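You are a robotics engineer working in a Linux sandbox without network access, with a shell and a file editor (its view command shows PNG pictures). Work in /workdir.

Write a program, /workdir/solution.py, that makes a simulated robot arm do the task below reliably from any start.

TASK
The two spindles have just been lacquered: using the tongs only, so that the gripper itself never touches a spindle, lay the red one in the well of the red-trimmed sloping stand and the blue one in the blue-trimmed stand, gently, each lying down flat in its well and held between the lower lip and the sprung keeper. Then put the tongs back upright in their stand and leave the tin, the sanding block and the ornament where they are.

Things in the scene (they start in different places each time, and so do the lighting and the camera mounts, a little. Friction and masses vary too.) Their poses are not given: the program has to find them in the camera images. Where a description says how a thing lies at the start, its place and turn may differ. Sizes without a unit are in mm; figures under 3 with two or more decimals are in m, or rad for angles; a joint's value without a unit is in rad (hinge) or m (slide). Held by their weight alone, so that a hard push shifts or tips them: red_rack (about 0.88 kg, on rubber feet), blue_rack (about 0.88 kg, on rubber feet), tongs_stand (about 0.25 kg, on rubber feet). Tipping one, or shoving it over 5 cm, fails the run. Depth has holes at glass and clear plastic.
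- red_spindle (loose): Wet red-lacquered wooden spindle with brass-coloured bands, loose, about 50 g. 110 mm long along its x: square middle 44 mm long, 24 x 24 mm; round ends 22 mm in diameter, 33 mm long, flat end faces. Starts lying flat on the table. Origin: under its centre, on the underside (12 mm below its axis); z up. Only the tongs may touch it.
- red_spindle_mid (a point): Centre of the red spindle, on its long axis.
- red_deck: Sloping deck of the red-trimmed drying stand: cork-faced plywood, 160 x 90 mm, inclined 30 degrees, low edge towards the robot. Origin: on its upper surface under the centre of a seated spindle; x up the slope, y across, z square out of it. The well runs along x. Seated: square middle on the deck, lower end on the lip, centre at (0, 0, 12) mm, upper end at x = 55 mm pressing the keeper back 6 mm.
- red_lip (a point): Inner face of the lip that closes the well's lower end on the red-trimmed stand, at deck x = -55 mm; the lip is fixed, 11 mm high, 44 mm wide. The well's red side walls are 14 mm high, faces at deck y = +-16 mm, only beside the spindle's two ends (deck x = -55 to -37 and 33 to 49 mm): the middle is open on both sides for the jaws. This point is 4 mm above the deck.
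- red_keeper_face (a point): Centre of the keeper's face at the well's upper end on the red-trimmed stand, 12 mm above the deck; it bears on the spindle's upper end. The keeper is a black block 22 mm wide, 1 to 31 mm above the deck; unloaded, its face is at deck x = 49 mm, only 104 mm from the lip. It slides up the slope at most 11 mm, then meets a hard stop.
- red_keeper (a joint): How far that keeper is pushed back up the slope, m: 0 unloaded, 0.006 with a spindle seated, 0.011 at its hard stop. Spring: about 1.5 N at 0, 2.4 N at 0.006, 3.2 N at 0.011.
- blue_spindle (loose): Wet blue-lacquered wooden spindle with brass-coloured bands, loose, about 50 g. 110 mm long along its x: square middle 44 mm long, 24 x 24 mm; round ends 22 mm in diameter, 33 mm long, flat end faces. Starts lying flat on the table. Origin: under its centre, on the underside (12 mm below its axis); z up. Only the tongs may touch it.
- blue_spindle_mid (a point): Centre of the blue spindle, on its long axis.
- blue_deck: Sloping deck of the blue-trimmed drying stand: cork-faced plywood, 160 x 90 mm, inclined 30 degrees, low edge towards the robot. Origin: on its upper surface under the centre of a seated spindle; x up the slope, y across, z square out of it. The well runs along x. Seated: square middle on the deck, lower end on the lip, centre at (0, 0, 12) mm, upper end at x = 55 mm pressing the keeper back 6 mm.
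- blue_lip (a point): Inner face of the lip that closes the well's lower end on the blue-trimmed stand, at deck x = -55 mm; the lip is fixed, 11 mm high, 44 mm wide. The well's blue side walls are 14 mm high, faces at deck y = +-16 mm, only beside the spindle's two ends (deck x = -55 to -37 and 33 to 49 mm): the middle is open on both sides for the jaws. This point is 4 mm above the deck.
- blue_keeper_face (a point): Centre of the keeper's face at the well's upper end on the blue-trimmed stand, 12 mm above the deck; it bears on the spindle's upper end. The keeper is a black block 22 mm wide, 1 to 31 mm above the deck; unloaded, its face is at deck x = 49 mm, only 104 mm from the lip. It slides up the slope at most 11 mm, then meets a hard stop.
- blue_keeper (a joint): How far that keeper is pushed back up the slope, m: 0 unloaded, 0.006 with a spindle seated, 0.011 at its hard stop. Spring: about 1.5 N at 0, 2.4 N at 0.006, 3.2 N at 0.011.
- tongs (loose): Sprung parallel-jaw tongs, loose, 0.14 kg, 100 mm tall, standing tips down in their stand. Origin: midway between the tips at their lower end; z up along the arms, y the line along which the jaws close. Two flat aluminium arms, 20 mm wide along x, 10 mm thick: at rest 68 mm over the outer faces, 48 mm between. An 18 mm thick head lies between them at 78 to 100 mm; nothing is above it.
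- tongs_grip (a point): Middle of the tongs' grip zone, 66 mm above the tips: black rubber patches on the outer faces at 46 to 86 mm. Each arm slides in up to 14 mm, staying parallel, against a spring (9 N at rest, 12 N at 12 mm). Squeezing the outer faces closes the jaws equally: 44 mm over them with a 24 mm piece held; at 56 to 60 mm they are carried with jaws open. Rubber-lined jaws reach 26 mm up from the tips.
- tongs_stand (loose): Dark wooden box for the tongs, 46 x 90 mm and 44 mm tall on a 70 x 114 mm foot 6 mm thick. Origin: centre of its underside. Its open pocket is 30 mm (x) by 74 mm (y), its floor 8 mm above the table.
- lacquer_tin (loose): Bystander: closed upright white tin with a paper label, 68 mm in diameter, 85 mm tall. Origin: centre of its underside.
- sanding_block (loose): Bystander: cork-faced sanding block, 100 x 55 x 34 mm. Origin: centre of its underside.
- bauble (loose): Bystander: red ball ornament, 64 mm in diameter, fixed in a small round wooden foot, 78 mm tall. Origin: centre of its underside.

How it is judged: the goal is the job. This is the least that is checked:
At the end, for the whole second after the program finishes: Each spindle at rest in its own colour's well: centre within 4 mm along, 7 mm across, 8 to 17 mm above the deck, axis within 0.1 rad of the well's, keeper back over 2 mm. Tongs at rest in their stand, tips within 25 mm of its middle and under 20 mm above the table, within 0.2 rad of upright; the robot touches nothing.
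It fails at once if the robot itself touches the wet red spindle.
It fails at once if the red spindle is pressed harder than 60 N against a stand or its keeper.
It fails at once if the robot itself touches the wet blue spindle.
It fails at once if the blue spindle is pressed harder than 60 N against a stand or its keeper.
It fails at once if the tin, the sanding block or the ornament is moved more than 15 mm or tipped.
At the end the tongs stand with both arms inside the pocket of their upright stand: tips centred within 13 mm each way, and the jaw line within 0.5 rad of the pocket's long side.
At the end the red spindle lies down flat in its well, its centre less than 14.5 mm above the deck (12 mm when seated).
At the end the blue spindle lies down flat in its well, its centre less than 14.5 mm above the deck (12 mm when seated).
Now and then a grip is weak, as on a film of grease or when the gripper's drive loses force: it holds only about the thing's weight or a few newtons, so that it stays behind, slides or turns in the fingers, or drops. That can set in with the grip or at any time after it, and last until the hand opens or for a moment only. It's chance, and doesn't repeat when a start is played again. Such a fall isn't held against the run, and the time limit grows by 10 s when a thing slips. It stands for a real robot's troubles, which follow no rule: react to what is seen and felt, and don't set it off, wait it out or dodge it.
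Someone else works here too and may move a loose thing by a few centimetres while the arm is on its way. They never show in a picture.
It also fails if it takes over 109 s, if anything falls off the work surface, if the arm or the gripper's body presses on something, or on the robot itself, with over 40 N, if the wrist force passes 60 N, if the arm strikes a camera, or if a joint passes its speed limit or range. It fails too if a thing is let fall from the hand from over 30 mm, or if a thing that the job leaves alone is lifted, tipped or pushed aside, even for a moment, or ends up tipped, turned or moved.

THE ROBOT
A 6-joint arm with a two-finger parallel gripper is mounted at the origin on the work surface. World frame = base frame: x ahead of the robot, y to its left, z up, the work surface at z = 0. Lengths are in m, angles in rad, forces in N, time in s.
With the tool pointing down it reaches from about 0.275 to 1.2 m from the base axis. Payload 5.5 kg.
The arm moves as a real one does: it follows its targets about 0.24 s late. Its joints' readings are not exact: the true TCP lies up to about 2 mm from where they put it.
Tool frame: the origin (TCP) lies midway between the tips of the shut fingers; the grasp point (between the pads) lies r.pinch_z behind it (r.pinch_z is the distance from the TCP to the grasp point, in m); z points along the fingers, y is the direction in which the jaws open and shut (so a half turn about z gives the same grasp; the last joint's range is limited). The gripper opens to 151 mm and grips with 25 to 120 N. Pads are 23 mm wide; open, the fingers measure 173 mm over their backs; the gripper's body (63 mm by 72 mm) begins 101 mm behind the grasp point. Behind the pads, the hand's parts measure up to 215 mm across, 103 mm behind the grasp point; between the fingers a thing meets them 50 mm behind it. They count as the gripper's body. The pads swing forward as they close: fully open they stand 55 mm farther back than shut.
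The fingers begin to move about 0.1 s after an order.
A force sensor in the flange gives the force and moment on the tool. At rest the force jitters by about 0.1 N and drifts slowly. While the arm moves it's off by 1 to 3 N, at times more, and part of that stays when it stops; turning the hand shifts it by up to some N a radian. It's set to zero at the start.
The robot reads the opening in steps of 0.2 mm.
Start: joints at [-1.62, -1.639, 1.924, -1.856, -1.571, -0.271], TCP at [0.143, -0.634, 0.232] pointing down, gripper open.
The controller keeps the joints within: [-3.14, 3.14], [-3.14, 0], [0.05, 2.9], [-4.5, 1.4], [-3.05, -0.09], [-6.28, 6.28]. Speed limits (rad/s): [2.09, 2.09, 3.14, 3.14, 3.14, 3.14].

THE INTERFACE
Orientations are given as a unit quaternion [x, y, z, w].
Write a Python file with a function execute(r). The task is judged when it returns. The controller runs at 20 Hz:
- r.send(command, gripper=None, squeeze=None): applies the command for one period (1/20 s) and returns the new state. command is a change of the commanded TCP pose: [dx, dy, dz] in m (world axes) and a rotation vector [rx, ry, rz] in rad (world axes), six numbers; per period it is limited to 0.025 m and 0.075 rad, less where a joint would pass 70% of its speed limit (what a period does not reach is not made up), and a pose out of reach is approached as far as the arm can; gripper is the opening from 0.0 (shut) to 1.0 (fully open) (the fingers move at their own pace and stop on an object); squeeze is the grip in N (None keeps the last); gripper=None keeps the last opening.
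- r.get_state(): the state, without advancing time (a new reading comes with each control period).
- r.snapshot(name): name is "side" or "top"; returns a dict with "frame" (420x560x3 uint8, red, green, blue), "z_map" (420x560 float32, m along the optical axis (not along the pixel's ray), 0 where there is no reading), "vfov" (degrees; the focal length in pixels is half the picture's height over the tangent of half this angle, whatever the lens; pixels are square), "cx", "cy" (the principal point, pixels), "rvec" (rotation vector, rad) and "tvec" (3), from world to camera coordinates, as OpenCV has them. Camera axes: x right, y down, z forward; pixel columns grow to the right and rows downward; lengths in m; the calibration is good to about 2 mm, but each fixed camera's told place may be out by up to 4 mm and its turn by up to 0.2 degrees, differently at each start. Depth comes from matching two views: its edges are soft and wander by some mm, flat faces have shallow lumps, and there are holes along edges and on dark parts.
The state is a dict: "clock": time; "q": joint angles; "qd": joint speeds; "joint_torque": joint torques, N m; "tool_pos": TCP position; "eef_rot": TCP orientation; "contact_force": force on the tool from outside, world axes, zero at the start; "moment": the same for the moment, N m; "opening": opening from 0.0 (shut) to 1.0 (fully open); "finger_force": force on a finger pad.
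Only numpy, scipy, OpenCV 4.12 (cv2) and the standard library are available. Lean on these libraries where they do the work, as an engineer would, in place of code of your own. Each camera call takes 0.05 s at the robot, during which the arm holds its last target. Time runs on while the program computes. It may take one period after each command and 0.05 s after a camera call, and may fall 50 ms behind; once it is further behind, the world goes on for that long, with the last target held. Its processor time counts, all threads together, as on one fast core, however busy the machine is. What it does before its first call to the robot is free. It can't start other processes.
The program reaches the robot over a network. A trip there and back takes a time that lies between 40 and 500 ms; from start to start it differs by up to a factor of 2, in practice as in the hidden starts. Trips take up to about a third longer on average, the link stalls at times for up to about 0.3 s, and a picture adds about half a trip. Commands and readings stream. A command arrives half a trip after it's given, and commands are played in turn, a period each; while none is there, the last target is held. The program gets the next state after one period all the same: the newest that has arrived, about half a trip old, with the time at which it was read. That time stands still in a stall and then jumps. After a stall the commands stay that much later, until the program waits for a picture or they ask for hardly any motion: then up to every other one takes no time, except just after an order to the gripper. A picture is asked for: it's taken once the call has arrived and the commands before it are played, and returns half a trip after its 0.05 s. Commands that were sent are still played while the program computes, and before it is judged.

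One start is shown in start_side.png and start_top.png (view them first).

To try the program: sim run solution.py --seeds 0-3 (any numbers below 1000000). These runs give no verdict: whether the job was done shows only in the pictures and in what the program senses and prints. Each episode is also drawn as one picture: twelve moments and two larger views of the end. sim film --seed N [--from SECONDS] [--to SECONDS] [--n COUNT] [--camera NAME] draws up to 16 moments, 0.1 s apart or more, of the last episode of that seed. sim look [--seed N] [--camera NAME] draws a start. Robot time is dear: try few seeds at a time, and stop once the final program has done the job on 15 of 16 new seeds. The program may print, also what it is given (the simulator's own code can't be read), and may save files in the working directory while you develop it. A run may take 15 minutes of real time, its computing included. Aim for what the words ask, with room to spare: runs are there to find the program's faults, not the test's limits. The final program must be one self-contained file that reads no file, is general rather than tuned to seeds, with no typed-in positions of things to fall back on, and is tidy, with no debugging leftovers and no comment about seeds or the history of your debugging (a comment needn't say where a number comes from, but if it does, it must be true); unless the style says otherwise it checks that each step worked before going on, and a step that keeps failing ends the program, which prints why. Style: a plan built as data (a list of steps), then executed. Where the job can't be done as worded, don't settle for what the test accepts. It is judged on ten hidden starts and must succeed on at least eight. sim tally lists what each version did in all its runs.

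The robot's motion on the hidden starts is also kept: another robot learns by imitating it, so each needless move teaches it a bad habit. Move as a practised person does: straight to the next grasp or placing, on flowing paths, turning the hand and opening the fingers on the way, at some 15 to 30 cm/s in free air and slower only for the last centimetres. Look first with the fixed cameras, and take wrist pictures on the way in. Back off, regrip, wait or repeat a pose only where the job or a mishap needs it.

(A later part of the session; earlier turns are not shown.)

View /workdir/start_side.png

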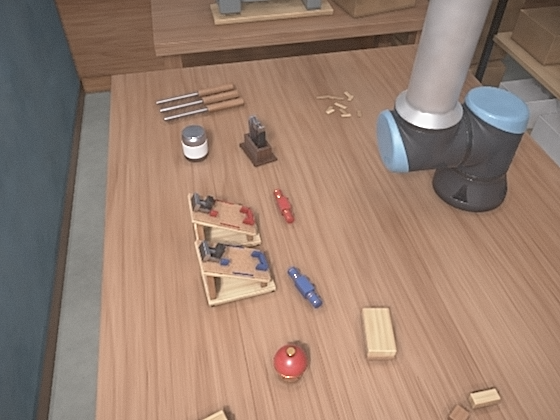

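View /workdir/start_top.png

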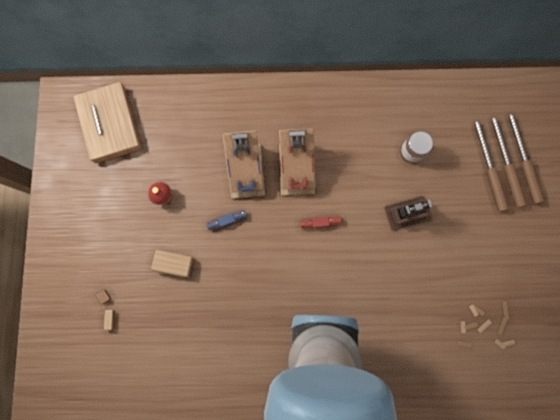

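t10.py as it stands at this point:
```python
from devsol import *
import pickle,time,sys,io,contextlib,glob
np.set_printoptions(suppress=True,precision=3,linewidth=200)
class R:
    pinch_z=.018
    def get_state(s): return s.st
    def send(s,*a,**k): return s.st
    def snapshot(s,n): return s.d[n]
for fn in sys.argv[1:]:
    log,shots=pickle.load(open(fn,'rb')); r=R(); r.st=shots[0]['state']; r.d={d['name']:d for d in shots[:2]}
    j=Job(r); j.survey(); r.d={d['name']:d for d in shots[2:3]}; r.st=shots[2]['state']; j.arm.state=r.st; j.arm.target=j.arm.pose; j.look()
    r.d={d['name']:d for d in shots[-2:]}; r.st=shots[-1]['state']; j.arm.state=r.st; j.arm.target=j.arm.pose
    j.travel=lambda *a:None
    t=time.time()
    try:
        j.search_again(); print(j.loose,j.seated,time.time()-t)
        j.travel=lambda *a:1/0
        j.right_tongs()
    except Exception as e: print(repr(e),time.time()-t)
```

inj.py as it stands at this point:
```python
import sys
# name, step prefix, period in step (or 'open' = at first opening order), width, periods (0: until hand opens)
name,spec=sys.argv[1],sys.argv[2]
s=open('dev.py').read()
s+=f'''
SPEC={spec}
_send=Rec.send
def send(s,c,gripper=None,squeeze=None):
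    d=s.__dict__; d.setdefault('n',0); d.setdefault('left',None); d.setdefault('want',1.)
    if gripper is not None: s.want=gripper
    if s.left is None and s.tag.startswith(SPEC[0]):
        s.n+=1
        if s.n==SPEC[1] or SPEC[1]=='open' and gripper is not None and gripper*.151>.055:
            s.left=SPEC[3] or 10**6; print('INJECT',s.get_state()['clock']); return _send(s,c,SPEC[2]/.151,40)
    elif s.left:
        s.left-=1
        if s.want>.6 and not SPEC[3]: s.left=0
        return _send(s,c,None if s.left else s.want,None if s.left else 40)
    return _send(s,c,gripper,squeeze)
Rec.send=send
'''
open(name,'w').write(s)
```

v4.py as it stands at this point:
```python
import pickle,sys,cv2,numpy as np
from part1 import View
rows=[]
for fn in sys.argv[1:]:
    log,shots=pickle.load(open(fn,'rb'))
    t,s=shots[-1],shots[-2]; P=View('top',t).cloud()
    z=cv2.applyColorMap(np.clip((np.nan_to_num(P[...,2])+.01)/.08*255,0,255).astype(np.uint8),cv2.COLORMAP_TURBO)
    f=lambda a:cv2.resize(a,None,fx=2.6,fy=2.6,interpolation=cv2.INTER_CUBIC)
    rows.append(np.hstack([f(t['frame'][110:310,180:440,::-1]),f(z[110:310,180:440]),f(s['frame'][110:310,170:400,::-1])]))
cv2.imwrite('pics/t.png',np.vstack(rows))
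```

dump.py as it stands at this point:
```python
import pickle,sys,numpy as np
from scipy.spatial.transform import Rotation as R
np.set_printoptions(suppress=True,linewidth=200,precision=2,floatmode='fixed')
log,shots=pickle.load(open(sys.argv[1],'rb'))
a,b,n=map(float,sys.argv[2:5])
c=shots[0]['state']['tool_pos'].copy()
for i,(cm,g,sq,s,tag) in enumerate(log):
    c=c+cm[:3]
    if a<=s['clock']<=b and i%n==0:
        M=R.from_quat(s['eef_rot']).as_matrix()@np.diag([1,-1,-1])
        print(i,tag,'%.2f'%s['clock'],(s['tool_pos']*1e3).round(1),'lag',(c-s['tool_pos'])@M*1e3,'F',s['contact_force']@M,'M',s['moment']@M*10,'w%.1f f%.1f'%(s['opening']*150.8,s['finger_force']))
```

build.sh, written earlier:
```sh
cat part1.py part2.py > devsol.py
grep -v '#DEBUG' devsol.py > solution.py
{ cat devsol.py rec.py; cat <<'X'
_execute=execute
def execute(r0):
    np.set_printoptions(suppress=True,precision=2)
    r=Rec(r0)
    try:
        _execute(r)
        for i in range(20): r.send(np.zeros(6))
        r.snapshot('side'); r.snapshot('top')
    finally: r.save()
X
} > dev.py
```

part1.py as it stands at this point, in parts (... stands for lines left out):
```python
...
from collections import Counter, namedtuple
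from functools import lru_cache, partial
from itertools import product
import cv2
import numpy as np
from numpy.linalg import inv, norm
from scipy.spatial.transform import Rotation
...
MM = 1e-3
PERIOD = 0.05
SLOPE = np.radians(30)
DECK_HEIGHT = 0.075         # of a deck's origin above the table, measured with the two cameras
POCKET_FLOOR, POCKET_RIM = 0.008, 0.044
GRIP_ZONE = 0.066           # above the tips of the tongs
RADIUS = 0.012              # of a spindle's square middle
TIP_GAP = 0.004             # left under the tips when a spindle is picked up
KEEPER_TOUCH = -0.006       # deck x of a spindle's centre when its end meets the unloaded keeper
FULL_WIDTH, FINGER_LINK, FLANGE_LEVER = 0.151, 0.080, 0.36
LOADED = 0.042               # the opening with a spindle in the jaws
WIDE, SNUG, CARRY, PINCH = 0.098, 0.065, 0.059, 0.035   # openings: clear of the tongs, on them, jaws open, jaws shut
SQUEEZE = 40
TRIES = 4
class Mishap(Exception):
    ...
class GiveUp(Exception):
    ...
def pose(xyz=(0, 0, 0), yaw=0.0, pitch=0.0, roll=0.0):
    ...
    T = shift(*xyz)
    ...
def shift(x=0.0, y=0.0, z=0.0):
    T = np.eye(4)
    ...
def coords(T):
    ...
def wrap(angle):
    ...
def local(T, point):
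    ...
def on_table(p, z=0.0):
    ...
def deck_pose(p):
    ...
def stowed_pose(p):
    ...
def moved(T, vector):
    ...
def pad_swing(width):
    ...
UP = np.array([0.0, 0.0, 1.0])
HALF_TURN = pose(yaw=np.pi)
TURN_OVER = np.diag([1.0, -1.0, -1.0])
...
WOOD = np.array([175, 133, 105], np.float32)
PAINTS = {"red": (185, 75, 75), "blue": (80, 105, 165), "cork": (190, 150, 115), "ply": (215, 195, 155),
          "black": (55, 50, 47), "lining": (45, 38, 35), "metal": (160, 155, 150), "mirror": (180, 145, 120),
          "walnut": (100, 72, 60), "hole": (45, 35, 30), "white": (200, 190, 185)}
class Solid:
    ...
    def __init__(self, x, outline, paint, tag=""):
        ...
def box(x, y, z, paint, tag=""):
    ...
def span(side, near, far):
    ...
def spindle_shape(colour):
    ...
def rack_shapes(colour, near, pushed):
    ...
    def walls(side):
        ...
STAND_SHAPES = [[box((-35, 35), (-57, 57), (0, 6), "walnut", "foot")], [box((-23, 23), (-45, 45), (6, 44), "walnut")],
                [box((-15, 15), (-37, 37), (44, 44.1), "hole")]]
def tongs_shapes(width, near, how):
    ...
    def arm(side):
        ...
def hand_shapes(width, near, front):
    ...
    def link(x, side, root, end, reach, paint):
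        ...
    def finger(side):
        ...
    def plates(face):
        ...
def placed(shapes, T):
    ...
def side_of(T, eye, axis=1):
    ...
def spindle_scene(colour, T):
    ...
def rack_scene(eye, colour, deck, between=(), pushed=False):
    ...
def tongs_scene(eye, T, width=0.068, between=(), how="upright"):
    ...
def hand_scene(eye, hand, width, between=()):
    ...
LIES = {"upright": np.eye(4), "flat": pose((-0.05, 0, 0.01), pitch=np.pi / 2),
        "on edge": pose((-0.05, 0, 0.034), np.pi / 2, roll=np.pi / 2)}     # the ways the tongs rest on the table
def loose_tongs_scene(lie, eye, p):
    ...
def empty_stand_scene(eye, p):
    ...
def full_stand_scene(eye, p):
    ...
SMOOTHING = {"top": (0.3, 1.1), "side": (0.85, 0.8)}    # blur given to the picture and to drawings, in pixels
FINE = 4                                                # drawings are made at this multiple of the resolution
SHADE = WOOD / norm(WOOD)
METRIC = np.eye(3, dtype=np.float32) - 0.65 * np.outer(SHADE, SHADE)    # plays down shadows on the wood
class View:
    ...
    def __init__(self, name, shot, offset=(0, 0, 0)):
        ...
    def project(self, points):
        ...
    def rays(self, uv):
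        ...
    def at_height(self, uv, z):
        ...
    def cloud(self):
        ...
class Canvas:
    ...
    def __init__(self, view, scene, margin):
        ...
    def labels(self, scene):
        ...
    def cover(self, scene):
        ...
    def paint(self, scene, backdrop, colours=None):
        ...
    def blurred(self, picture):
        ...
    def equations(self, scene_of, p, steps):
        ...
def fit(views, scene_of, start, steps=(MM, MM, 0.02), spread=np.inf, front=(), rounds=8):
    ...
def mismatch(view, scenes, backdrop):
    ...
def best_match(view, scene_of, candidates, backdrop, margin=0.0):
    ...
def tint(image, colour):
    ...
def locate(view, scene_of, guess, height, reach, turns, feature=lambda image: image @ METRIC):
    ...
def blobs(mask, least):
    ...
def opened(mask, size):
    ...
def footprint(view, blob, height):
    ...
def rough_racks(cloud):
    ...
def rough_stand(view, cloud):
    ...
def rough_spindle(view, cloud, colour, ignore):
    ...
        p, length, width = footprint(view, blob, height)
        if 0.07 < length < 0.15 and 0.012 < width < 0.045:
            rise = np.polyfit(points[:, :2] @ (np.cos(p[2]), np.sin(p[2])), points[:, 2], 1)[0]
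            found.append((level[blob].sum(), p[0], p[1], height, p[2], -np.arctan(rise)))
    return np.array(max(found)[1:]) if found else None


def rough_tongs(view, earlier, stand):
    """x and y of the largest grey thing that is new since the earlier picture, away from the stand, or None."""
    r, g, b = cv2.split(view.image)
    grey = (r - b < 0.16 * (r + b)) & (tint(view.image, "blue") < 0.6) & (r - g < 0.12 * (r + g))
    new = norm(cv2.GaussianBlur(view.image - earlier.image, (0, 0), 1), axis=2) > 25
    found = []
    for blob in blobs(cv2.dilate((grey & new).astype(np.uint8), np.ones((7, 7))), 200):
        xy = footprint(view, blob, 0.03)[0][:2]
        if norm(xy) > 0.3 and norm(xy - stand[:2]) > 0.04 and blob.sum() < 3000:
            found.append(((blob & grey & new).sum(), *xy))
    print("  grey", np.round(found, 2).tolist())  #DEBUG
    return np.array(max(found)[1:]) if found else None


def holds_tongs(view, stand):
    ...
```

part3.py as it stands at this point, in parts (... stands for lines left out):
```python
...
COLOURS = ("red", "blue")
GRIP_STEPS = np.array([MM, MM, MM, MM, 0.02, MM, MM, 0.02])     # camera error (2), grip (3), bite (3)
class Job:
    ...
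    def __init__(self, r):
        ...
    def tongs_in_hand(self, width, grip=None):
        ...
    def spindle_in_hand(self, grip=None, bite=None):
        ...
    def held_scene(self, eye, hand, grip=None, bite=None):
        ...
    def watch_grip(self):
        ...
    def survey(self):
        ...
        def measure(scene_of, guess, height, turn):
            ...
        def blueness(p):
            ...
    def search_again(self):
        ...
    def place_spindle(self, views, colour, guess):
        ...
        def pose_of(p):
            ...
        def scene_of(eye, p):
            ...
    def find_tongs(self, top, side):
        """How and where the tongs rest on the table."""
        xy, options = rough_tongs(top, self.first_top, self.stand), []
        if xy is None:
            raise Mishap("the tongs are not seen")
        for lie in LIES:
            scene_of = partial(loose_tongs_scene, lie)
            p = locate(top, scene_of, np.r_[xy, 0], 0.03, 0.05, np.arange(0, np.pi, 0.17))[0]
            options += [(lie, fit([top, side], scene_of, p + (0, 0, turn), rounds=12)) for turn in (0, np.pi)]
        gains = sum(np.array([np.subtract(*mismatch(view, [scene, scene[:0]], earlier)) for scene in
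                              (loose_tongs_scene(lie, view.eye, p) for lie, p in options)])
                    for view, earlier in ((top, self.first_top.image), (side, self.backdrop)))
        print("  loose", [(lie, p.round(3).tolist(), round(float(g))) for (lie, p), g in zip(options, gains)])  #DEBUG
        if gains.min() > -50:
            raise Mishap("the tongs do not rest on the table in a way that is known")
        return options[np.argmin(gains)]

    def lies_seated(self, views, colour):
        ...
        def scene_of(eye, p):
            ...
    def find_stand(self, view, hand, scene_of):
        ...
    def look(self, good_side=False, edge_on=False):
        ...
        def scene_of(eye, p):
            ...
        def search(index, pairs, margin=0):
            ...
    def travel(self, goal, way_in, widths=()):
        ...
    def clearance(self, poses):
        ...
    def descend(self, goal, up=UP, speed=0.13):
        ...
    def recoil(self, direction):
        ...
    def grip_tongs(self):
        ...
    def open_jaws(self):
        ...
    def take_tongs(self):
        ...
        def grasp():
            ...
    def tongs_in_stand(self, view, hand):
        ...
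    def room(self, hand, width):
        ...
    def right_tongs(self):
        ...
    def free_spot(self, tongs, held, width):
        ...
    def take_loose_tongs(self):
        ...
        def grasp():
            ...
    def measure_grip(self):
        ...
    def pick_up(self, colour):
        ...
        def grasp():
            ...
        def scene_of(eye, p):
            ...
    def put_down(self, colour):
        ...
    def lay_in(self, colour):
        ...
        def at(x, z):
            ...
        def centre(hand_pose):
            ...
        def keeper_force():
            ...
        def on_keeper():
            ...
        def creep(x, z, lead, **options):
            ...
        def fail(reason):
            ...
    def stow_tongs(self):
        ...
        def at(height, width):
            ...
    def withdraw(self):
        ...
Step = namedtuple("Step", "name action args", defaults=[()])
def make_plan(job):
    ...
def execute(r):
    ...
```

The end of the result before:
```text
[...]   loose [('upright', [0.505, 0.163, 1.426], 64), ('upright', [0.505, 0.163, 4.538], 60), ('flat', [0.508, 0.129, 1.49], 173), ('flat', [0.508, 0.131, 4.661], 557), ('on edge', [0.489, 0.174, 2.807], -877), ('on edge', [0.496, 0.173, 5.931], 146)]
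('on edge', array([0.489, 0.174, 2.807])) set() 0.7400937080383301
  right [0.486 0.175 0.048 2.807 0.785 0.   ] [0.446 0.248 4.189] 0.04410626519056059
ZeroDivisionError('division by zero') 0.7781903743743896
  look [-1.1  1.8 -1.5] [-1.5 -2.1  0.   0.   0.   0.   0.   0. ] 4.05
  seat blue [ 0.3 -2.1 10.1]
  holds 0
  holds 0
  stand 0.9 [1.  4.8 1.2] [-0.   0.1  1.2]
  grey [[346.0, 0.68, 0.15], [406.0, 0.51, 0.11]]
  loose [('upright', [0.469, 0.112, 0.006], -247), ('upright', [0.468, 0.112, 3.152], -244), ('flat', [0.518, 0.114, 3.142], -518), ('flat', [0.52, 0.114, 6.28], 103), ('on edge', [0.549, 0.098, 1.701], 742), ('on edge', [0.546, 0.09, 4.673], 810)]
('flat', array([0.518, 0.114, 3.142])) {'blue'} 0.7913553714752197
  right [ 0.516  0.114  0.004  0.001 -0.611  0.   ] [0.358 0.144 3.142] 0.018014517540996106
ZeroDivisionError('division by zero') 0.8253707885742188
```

```bash
cd /workdir; python3 - <<'E'
s=open('part1.py').read()
s=s.replace("def rough_tongs(view, earlier, stand):","def rough_tongs(view, earlier, stand, spindles):")
s=s.replace('''    grey = (r - b < 0.16 * (r + b)) & (tint(view.image, "blue") < 0.6) & (r - g < 0.12 * (r + g))
''','''    hidden = np.zeros(r.shape, np.uint8)
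    for T in spindles:
        ends = view.project(T[:3, 3] + np.outer((-0.05, 0.05), T[:3, 0])).round().astype(int)
        cv2.line(hidden, *map(tuple, ends.tolist()), 1, 13)
    grey = (r - b < 0.16 * (r + b)) & (hidden == 0)
''').replace("away from the stand, or None","and no spindle, or None")
open('part1.py','w').write(s)
s=open('part3.py').read()
s=s.replace("rough_tongs(top, self.first_top, self.stand)","rough_tongs(top, self.first_top, self.stand, self.spindles.values())")
open('part3.py','w').write(s)
E
sh build.sh; OMP_NUM_THREADS=1 python3 t10.py data/run_26088_16122.pkl data/run_26092_16114.pkl data/run_26096_16118.pkl | grep grey
python3 inj.py i1.py "('pick',28,.075,6)"; python3 inj.py i2.py "('lay',22,.075,6)"; python3 inj.py i3.py "('lay',75,.066,4)"; python3 inj.py i4.py "('lay','open',.075,25)"
(sim run i1.py --seeds 5 > o1 &  sim run i2.py --seeds 6 >o2 & sim run i3.py --seeds 9 > o3 & sim run i4.py --seeds 7 > o4 & wait); cat o1 o2 o3 o4 | cut -c1-220 | grep -v "look \[\|rack \[\|bite"
```

```text
  grey [[418.0, 0.41, 0.12]]
  grey [[384.0, 0.49, 0.17]]
  grey [[593.0, 0.68, 0.15], [406.0, 0.51, 0.11]]
seed 5: ran (96.01 s, 4.78 s of it while the program computed)
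  peaks (forces smoothed over 0.04 s; joint_speed as a share of its limit): {'wrist_N': 10.74, 'joint_speed': 0.32}
  printed:
      0.0 s: find the things
      0.5 s: take the tongs
      stand 0.77 [ 2.1 -1.  -7.8] [ 0.4  4.  -7.8]
      6.0 s: pick up the blue spindle
    INJECT 7.3833
      8.2 s: the tongs have slipped out of the fingers
      8.2 s: find the things again
      holds 0
      holds 0
      stand 0.92 [-0.3 -1.9  5.2] [-0.3 -1.9  5.2]
      grey [[440.0, 0.5, 0.04]]
      loose [('upright', [0.461, 0.018, 2.162], 232), ('upright', [0.459, 0.018, 5.349], 219), ('flat', [0.513, -0.006, 2.366], 165), ('flat', [0.512, -0.002, 5.517], 403), ('on edge', [0.495, 0.029, 0.321], -7), ('on ed
     12.5 s: the tongs do not rest on the table in a way that is known
     12.5 s: find the things again
      holds 0
      holds 0
      stand 0.92 [ 0.  -0.   0.4] [ 0.  -0.   0.4]
      grey [[421.0, 0.51, 0.03]]
      loose [('upright', [0.465, 0.023, 2.158], 221), ('upright', [0.464, 0.023, 5.308], 226), ('flat', [0.512, -0.005, 2.382], 168), ('flat', [0.511, -0.002, 5.525], 401), ('on edge', [0.495, 0.03, 0.338], 15), ('on edg
     14.1 s: the tongs do not rest on the table in a way that is known
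     14.1 s: find the things again
      holds 0
      holds 0
      stand 0.93 [-0.   0.   0.9] [-0.   0.   0.9]
      grey [[403.0, 0.51, 0.03]]
      loose [('upright', [0.463, 0.018, 2.361], 225), ('upright', [0.461, 0.018, 5.5], 212), ('flat', [0.513, -0.006, 2.367], 190), ('flat', [0.511, -0.001, 5.526], 399), ('on edge', [0.493, 0.043, 0.644], -161), ('on ed
     15.6 s: stand the fallen tongs up
      right [0.5  0.04 0.05 0.64 0.79 0.  ] [0.39 0.07 2.62] 0.00954948547083874
     28.1 s: the fingers did not close on the fallen tongs
     28.1 s: find the things again
      holds 0
      holds 0
      stand 0.93 [-0.   0.  -0.4] [-0.   0.  -0.4]
      grey [[355.0, 0.51, 0.03]]
      loose [('upright', [0.474, 0.023, 2.492], 252), ('upright', [0.474, 0.022, 5.614], 259), ('flat', [0.514, 0.0, 2.679], 207), ('flat', [0.507, -0.0, 5.795], 393), ('on edge', [0.491, 0.04, 0.67], -130), ('on edge', 
     37.1 s: stand the fallen tongs up
      right [0.49 0.04 0.05 0.67 0.79 0.  ] [0.39 0.07 2.62] 0.00954948547083874
     49.7 s: the fingers did not close on the fallen tongs
     49.7 s: find the things again
      holds 0
      holds 0
      stand 0.93 [ 0.   0.1 -0.1] [ 0.   0.1 -0.1]
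      grey [[394.0, 0.51, 0.04]]
      loose [('upright', [0.464, 0.018, 2.08], 258), ('upright', [0.464, 0.017, 5.208], 255), ('flat', [0.511, 0.006, 2.892], 146), ('flat', [0.508, 0.004, 5.931], 361), ('on edge', [0.491, 0.041, 0.713], -112), ('on edg
     58.7 s: stand the fallen tongs up
      right [ 0.49  0.04  0.05  0.71  0.79 -0.  ] [0.39 0.07 2.62] 0.00954948547083874
     71.4 s: the fingers did not close on the fallen tongs
     71.4 s: find the things again
      holds 0
      holds 0
      stand 0.92 [-0.  -0.1 -0.9] [-0.  -0.1 -0.9]
      grey [[401.0, 0.51, 0.04]]
      loose [('upright', [0.475, 0.025, 2.524], 238), ('upright', [0.475, 0.024, 5.647], 247), ('flat', [0.516, -0.001, 2.358], 198), ('flat', [0.516, 0.001, 5.514], 460), ('on edge', [0.488, 0.043, 0.749], -96), ('on ed
     80.4 s: stand the fallen tongs up
      right [ 0.49  0.05  0.05  0.75  0.79 -0.  ] [0.39 0.07 2.62] 0.00954948547083874
     93.0 s: the fingers did not close on the fallen tongs
    stopped: 'stand the fallen tongs up' failed 4 times, at last because the fingers did not close on the fallen tongs
    saved data/run_26320_20341.pkl
seed 5 drawn, picture: /workdir/pics/film_23_5.png
1 run
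seed 6: ran (84.82 s, 3.03 s of it while the program computed)
  peaks (forces smoothed over 0.04 s; joint_speed as a share of its limit): {'wrist_N': 16.59, 'joint_speed': 0.7}
  printed:
      0.0 s: find the things
      0.5 s: take the tongs
      stand 0.78 [  3.3   3.8 -18.2] [ -0.5  -0.2 -18.2]
      5.9 s: pick up the red spindle
      spindle 0.79 [ 2.4  2.1 10.1] [ 0.   2.6 10.1]
     10.4 s: lay the red spindle in its well
    INJECT 11.4583
     11.8 s: the spindle has slipped out of the jaws
     12.2 s: measure the grip
     12.4 s: the tongs have slipped out of the fingers
     12.6 s: find the things again
      holds 0
      holds 0
      stand 0.88 [-1.7  0.3 10.7] [-2.8 -4.3 10.7]
      grey [[383.0, 0.49, 0.19]]
      loose [('upright', [0.513, 0.192, 1.696], 199), ('upright', [0.514, 0.192, 4.845], 203), ('flat', [0.526, 0.164, 1.669], 308), ('flat', [0.531, 0.165, 4.83], 721), ('on edge', [0.485, 0.192, 3.241], -898), ('on edg
     17.6 s: stand the fallen tongs up
      right [ 0.48  0.19  0.05  0.1  -0.61  0.  ] [0.44 0.26 5.24] 0.047053649813266894
     24.2 s: something is in the way
     24.2 s: find the things again
      unsettled [ 0.    0.01 -0.  ]
      holds 0
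      holds 0
      stand 0.88 [ 0.1  0.  -1.3] [-3.7 -4.  -1.3]
      grey [[230.0, 0.69, 0.23], [400.0, 0.51, 0.2]]
      loose [('upright', [0.52, 0.193, 1.723], 128), ('upright', [0.52, 0.194, 4.902], 145), ('flat', [0.535, 0.165, 1.701], 225), ('flat', [0.539, 0.168, 4.791], 604), ('on edge', [0.489, 0.193, 3.247], -935), ('on edge
     30.4 s: stand the fallen tongs up
      right [ 0.48  0.19  0.05  0.1  -0.61  0.  ] [0.45 0.26 5.24] 0.04524296502388588
     46.1 s: take the tongs from the table
      holds 293
      upright [ 1.45 -0.18 19.16]
     53.0 s: pick up the red spindle
      spindle 0.67 [-0.8 -2.5 10. ] [  0.6   3.8 160. ]
     57.1 s: lay the red spindle in its well
      touch -6.0 0.7 [ 2.5 -0.  27. ] 0.4
      landed True [ 0.52 -0.43 13.19] 3.3 [-2.87 -0.14  4.33]
     63.5 s: pick up the blue spindle
      spindle 0.71 [ 0.5 -0.8 -6.2] [ 1.4  2.3 -6.2]
     68.0 s: lay the blue spindle in its well
      touch -7.5 0.8 [-0.43  0.   27.  ] 0.55
      landed True [-0.9  -0.38 14.1 ] 3.6 [-2.54  0.55  3.87]
     74.9 s: put the tongs back
      stand 0.86 [-0.3 -2.5 -1.7] [  -6.8   -6.  -151.7]
      seat blue [ 0.4 -0.7 -2.5]
      seat red [-0.1  0.3  3.5]
     80.3 s: withdraw
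      holds 181
      tongs [-0.1 -0.4  1.9]
    done
    saved data/run_26312_20343.pkl
seed 6 drawn, picture: /workdir/pics/film_25_6.png
1 run
seed 9: ran (61.49 s, 2.73 s of it while the program computed)
  peaks (forces smoothed over 0.04 s; joint_speed as a share of its limit): {'wrist_N': 11.29, 'joint_speed': 0.38}; upsets: ['red_spindle was moved 22 mm at 5.3 s']
  printed:
      0.0 s: find the things
      0.4 s: take the tongs
      stand 0.78 [-2.6 -2.2 -0.3] [-1.8  2.5 -0.3]
      5.7 s: pick up the red spindle
      spindle 0.75 [-22.5 -13.2  -8. ] [-1.3 -1.1 -8. ]
      spindle 0.87 [-0.4 -1.5 -9.4] [ 0.4  2.3 -9.4]
     11.1 s: lay the red spindle in its well
      touch -6.2 1.0 [ 1.77  0.   27.  ] 0.35
    INJECT 15.225
     15.5 s: the spindle has slipped out of the jaws
     15.5 s: measure the grip
     17.2 s: put the tongs down to grip them anew
      stand 0.82 [-0.5 -2.   2.4] [-0.5 -2.   2.4]
     22.3 s: find the things again
      seat red [-0.7  4.8  6.4]
      holds 105
      stand 0.91 [-0.1  0.2 -1.4] [-0.1  0.2 -1.4]
     26.1 s: take the tongs
      stand 0.8 [0.4 2.  0.9] [0.4 2.  0.9]
      holds 92
      tongs [ -0.1   0.  -21.1]
     31.7 s: pick up the red spindle
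     35.6 s: lay the red spindle in its well
      touch -6.1 1.1 [ 1.8  0.  27. ] 0.35
      landed True [ 0.73  0.21 11.66] 3.4 [-3.06  0.68  5.26]
     40.9 s: pick up the blue spindle
      spindle 0.84 [  1.9   2.1 -13.9] [ -1.1  -0.5 -13.9]
     45.1 s: lay the blue spindle in its well
      touch -5.0 0.8 [ 3.  0. 27.] 0.35
      landed True [ 1.6   0.09 12.81] 3.6 [-3.82  0.6   4.3 ]
     51.4 s: put the tongs back
      stand 0.83 [-0.4 -1.9  1.7] [-0.4 -1.9  1.7]
      seat red [-1.1 -0.5 -5.9]
      seat blue [ 0.3 -0.8  3.9]
     57.1 s: withdraw
      holds 94
      tongs [  0.2  -0.6 -25.7]
    done
    saved data/run_26299_20339.pkl
seed 9 drawn, picture: /workdir/pics/film_24_9.png
1 run
seed 7: ran (63.77 s, 2.28 s of it while the program computed)
  peaks (forces smoothed over 0.04 s; joint_speed as a share of its limit): {'wrist_N': 10.28, 'joint_speed': 0.57}
  printed:
      0.0 s: find the things
      0.4 s: take the tongs
      stand 0.77 [ 0.8  3.8 -4. ] [-0.2 -0.9 -4. ]
      5.7 s: pick up the blue spindle
      spindle 0.83 [1.7 2.8 0.5] [-0.7  3.4  0.5]
     10.1 s: lay the blue spindle in its well
      touch -7.1 0.9 [ 1.06  0.   27.  ] 0.35
      landed True [-0.33  0.1  13.97] 3.2 [-2.97 -0.8   4.03]
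    INJECT 15.9333
     16.3 s: pick up the red spindle
     17.7 s: the tongs have slipped out of the fingers
     18.1 s: find the things again
      seat blue [ 0.4 -1.7  9.9]
      holds 0
      holds 0
      stand 0.9 [ 2.6 -1.7  4.6] [-0.2 -0.9  4.6]
      grey [[87.0, 0.75, 0.15], [439.0, 0.51, 0.17]]
      loose [('upright', [0.469, 0.168, 2.679], -224), ('upright', [0.47, 0.169, 5.898], -251), ('flat', [0.516, 0.165, 2.84], -752), ('flat', [0.519, 0.165, 5.976], -10), ('on edge', [0.41, 0.156, 1.586], 1084), ('on ed
     22.8 s: stand the fallen tongs up
      right [0.52 0.17 0.   2.84 0.61 0.  ] [0.47 0.09 2.62] 0.015737213652835196
     37.8 s: take the tongs from the table
      holds 177
      upright [ 0.71  2.09 15.25]
     42.9 s: pick up the red spindle
      spindle 0.8 [-1.4  1.8 -8.4] [-1.4  1.8 -8.4]
     47.4 s: lay the red spindle in its well
      touch -6.2 1.0 [ 1.85  0.   27.  ] 0.35
      landed True [ 0.66  0.18 13.27] 3.2 [-2.92  1.13  4.21]
     54.0 s: put the tongs back
      stand 0.86 [-3.2  1.2  0.3] [  4.1  -5.7 300.3]
      seat red [-0.3 -1.7  7.8]
     59.1 s: withdraw
      holds 140
      tongs [ 0.2 -0.4 -2.9]
    done
    saved data/run_26298_20351.pkl
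seed 7 drawn, picture: /workdir/pics/film_26_7.png
1 run
```

```bash
cd /workdir; python3 v4.py data/run_26320_20341.pkl data/run_26312_20343.pkl data/run_26299_20339.pkl;  python3 dump.py data/run_26312_20343.pkl 17 25 8 | cut -c 1-150
```

View /workdir/pics/t.png

```text
312 stand the fallen tongs up 18.52 [ 143.00 -634.10  232.00] lag [ 6.51 -4.04 -1.00] F [-8.87  6.82 -0.28] M [ 2.19  2.62 -4.08] w97.9 f0.0
320 stand the fallen tongs up 18.93 [ 147.80 -620.40  230.10] lag [ 63.93 -37.25 -10.26] F [-10.09   8.42   1.23] M [ 2.78  4.65 -4.24] w43.5 f0.0
328 stand the fallen tongs up 19.32 [ 173.90 -546.60  220.20] lag [ 89.34 -35.05 -18.65] F [-10.75   6.60   0.00] M [ 1.85  5.49 -4.31] w36.0 f0.0
336 stand the fallen tongs up 19.73 [ 206.50 -452.60  207.40] lag [ 94.54 -17.29 -26.03] F [-9.83  4.44  1.57] M [ 1.15  7.65 -4.08] w36.0 f0.0
344 stand the fallen tongs up 20.12 [ 239.60 -357.00  194.40] lag [ 93.92   1.94 -33.03] F [-10.01   3.91   1.96] M [ 0.73  9.85 -3.77] w36.0 f0.0
352 stand the fallen tongs up 20.52 [ 268.10 -274.00  182.90] lag [102.33  20.91 -43.38] F [-11.00   2.83   2.58] M [ 0.05 12.77 -3.54] w36.0 f0.0
360 stand the fallen tongs up 20.93 [ 295.70 -194.50  172.40] lag [109.30  44.52 -55.35] F [-10.04   2.41   2.44] M [-0.03 13.71 -3.30] w36.0 f0.0
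368 stand the fallen tongs up 21.32 [ 328.10 -101.30  160.10] lag [ 97.17  68.21 -60.12] F [-8.84  0.81  1.54] M [-0.49 15.49 -2.73] w36.0 f0.0
376 stand the fallen tongs up 21.72 [361.90  -6.20 146.70] lag [ 78.63  89.56 -59.75] F [-8.53  0.70  3.23] M [-0.74 17.53 -2.44] w36.0 f0.0
384 stand the fallen tongs up 22.12 [392.70  80.30 130.30] lag [ 52.56  88.42 -53.36] F [-8.58 -1.59  2.38] M [-0.39 18.50 -1.85] w36.0 f0.0
392 stand the fallen tongs up 22.52 [418.00 141.50 116.60] lag [ 18.29  41.17 -36.79] F [-6.67  0.54  2.58] M [ 1.10 18.96 -1.72] w36.0 f0.0
400 stand the fallen tongs up 22.93 [433.70 160.30 100.00] lag [ 10.11  25.92 -12.68] F [-6.63 -1.56  1.91] M [-0.85 20.03 -1.39] w36.0 f0.0
408 stand the fallen tongs up 23.32 [435.40 161.30  98.10] lag [ 10.02  24.69 -27.52] F [-6.52 -2.15  2.31] M [-1.08 20.10 -1.38] w36.0 f0.0
416 stand the fallen tongs up 23.73 [445.20 162.20  84.50] lag [ 10.02  24.49 -38.71] F [-7.19 -1.74  2.39] M [-0.84 20.24 -1.75] w36.0 f0.0
424 stand the fallen tongs up 24.12 [461.10 163.70  62.50] lag [ 8.63 25.53 -2.06] F [-7.87 -1.89 15.80] M [ 2.90 28.96 -1.08] w36.0 f5.1
432 find the things again 24.52 [457.50 163.20  69.40] lag [ 6.87 26.73 33.31] F [-2.69 -1.34  7.13] M [-0.10  7.63 -2.04] w36.0 f2.6
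440 find the things again 24.93 [431.70 159.60 104.90] lag [ -8.31 -17.09  49.96] F [-5.89 -2.16  1.49] M [-0.02 19.81 -1.40] w62.2 f0.0
```

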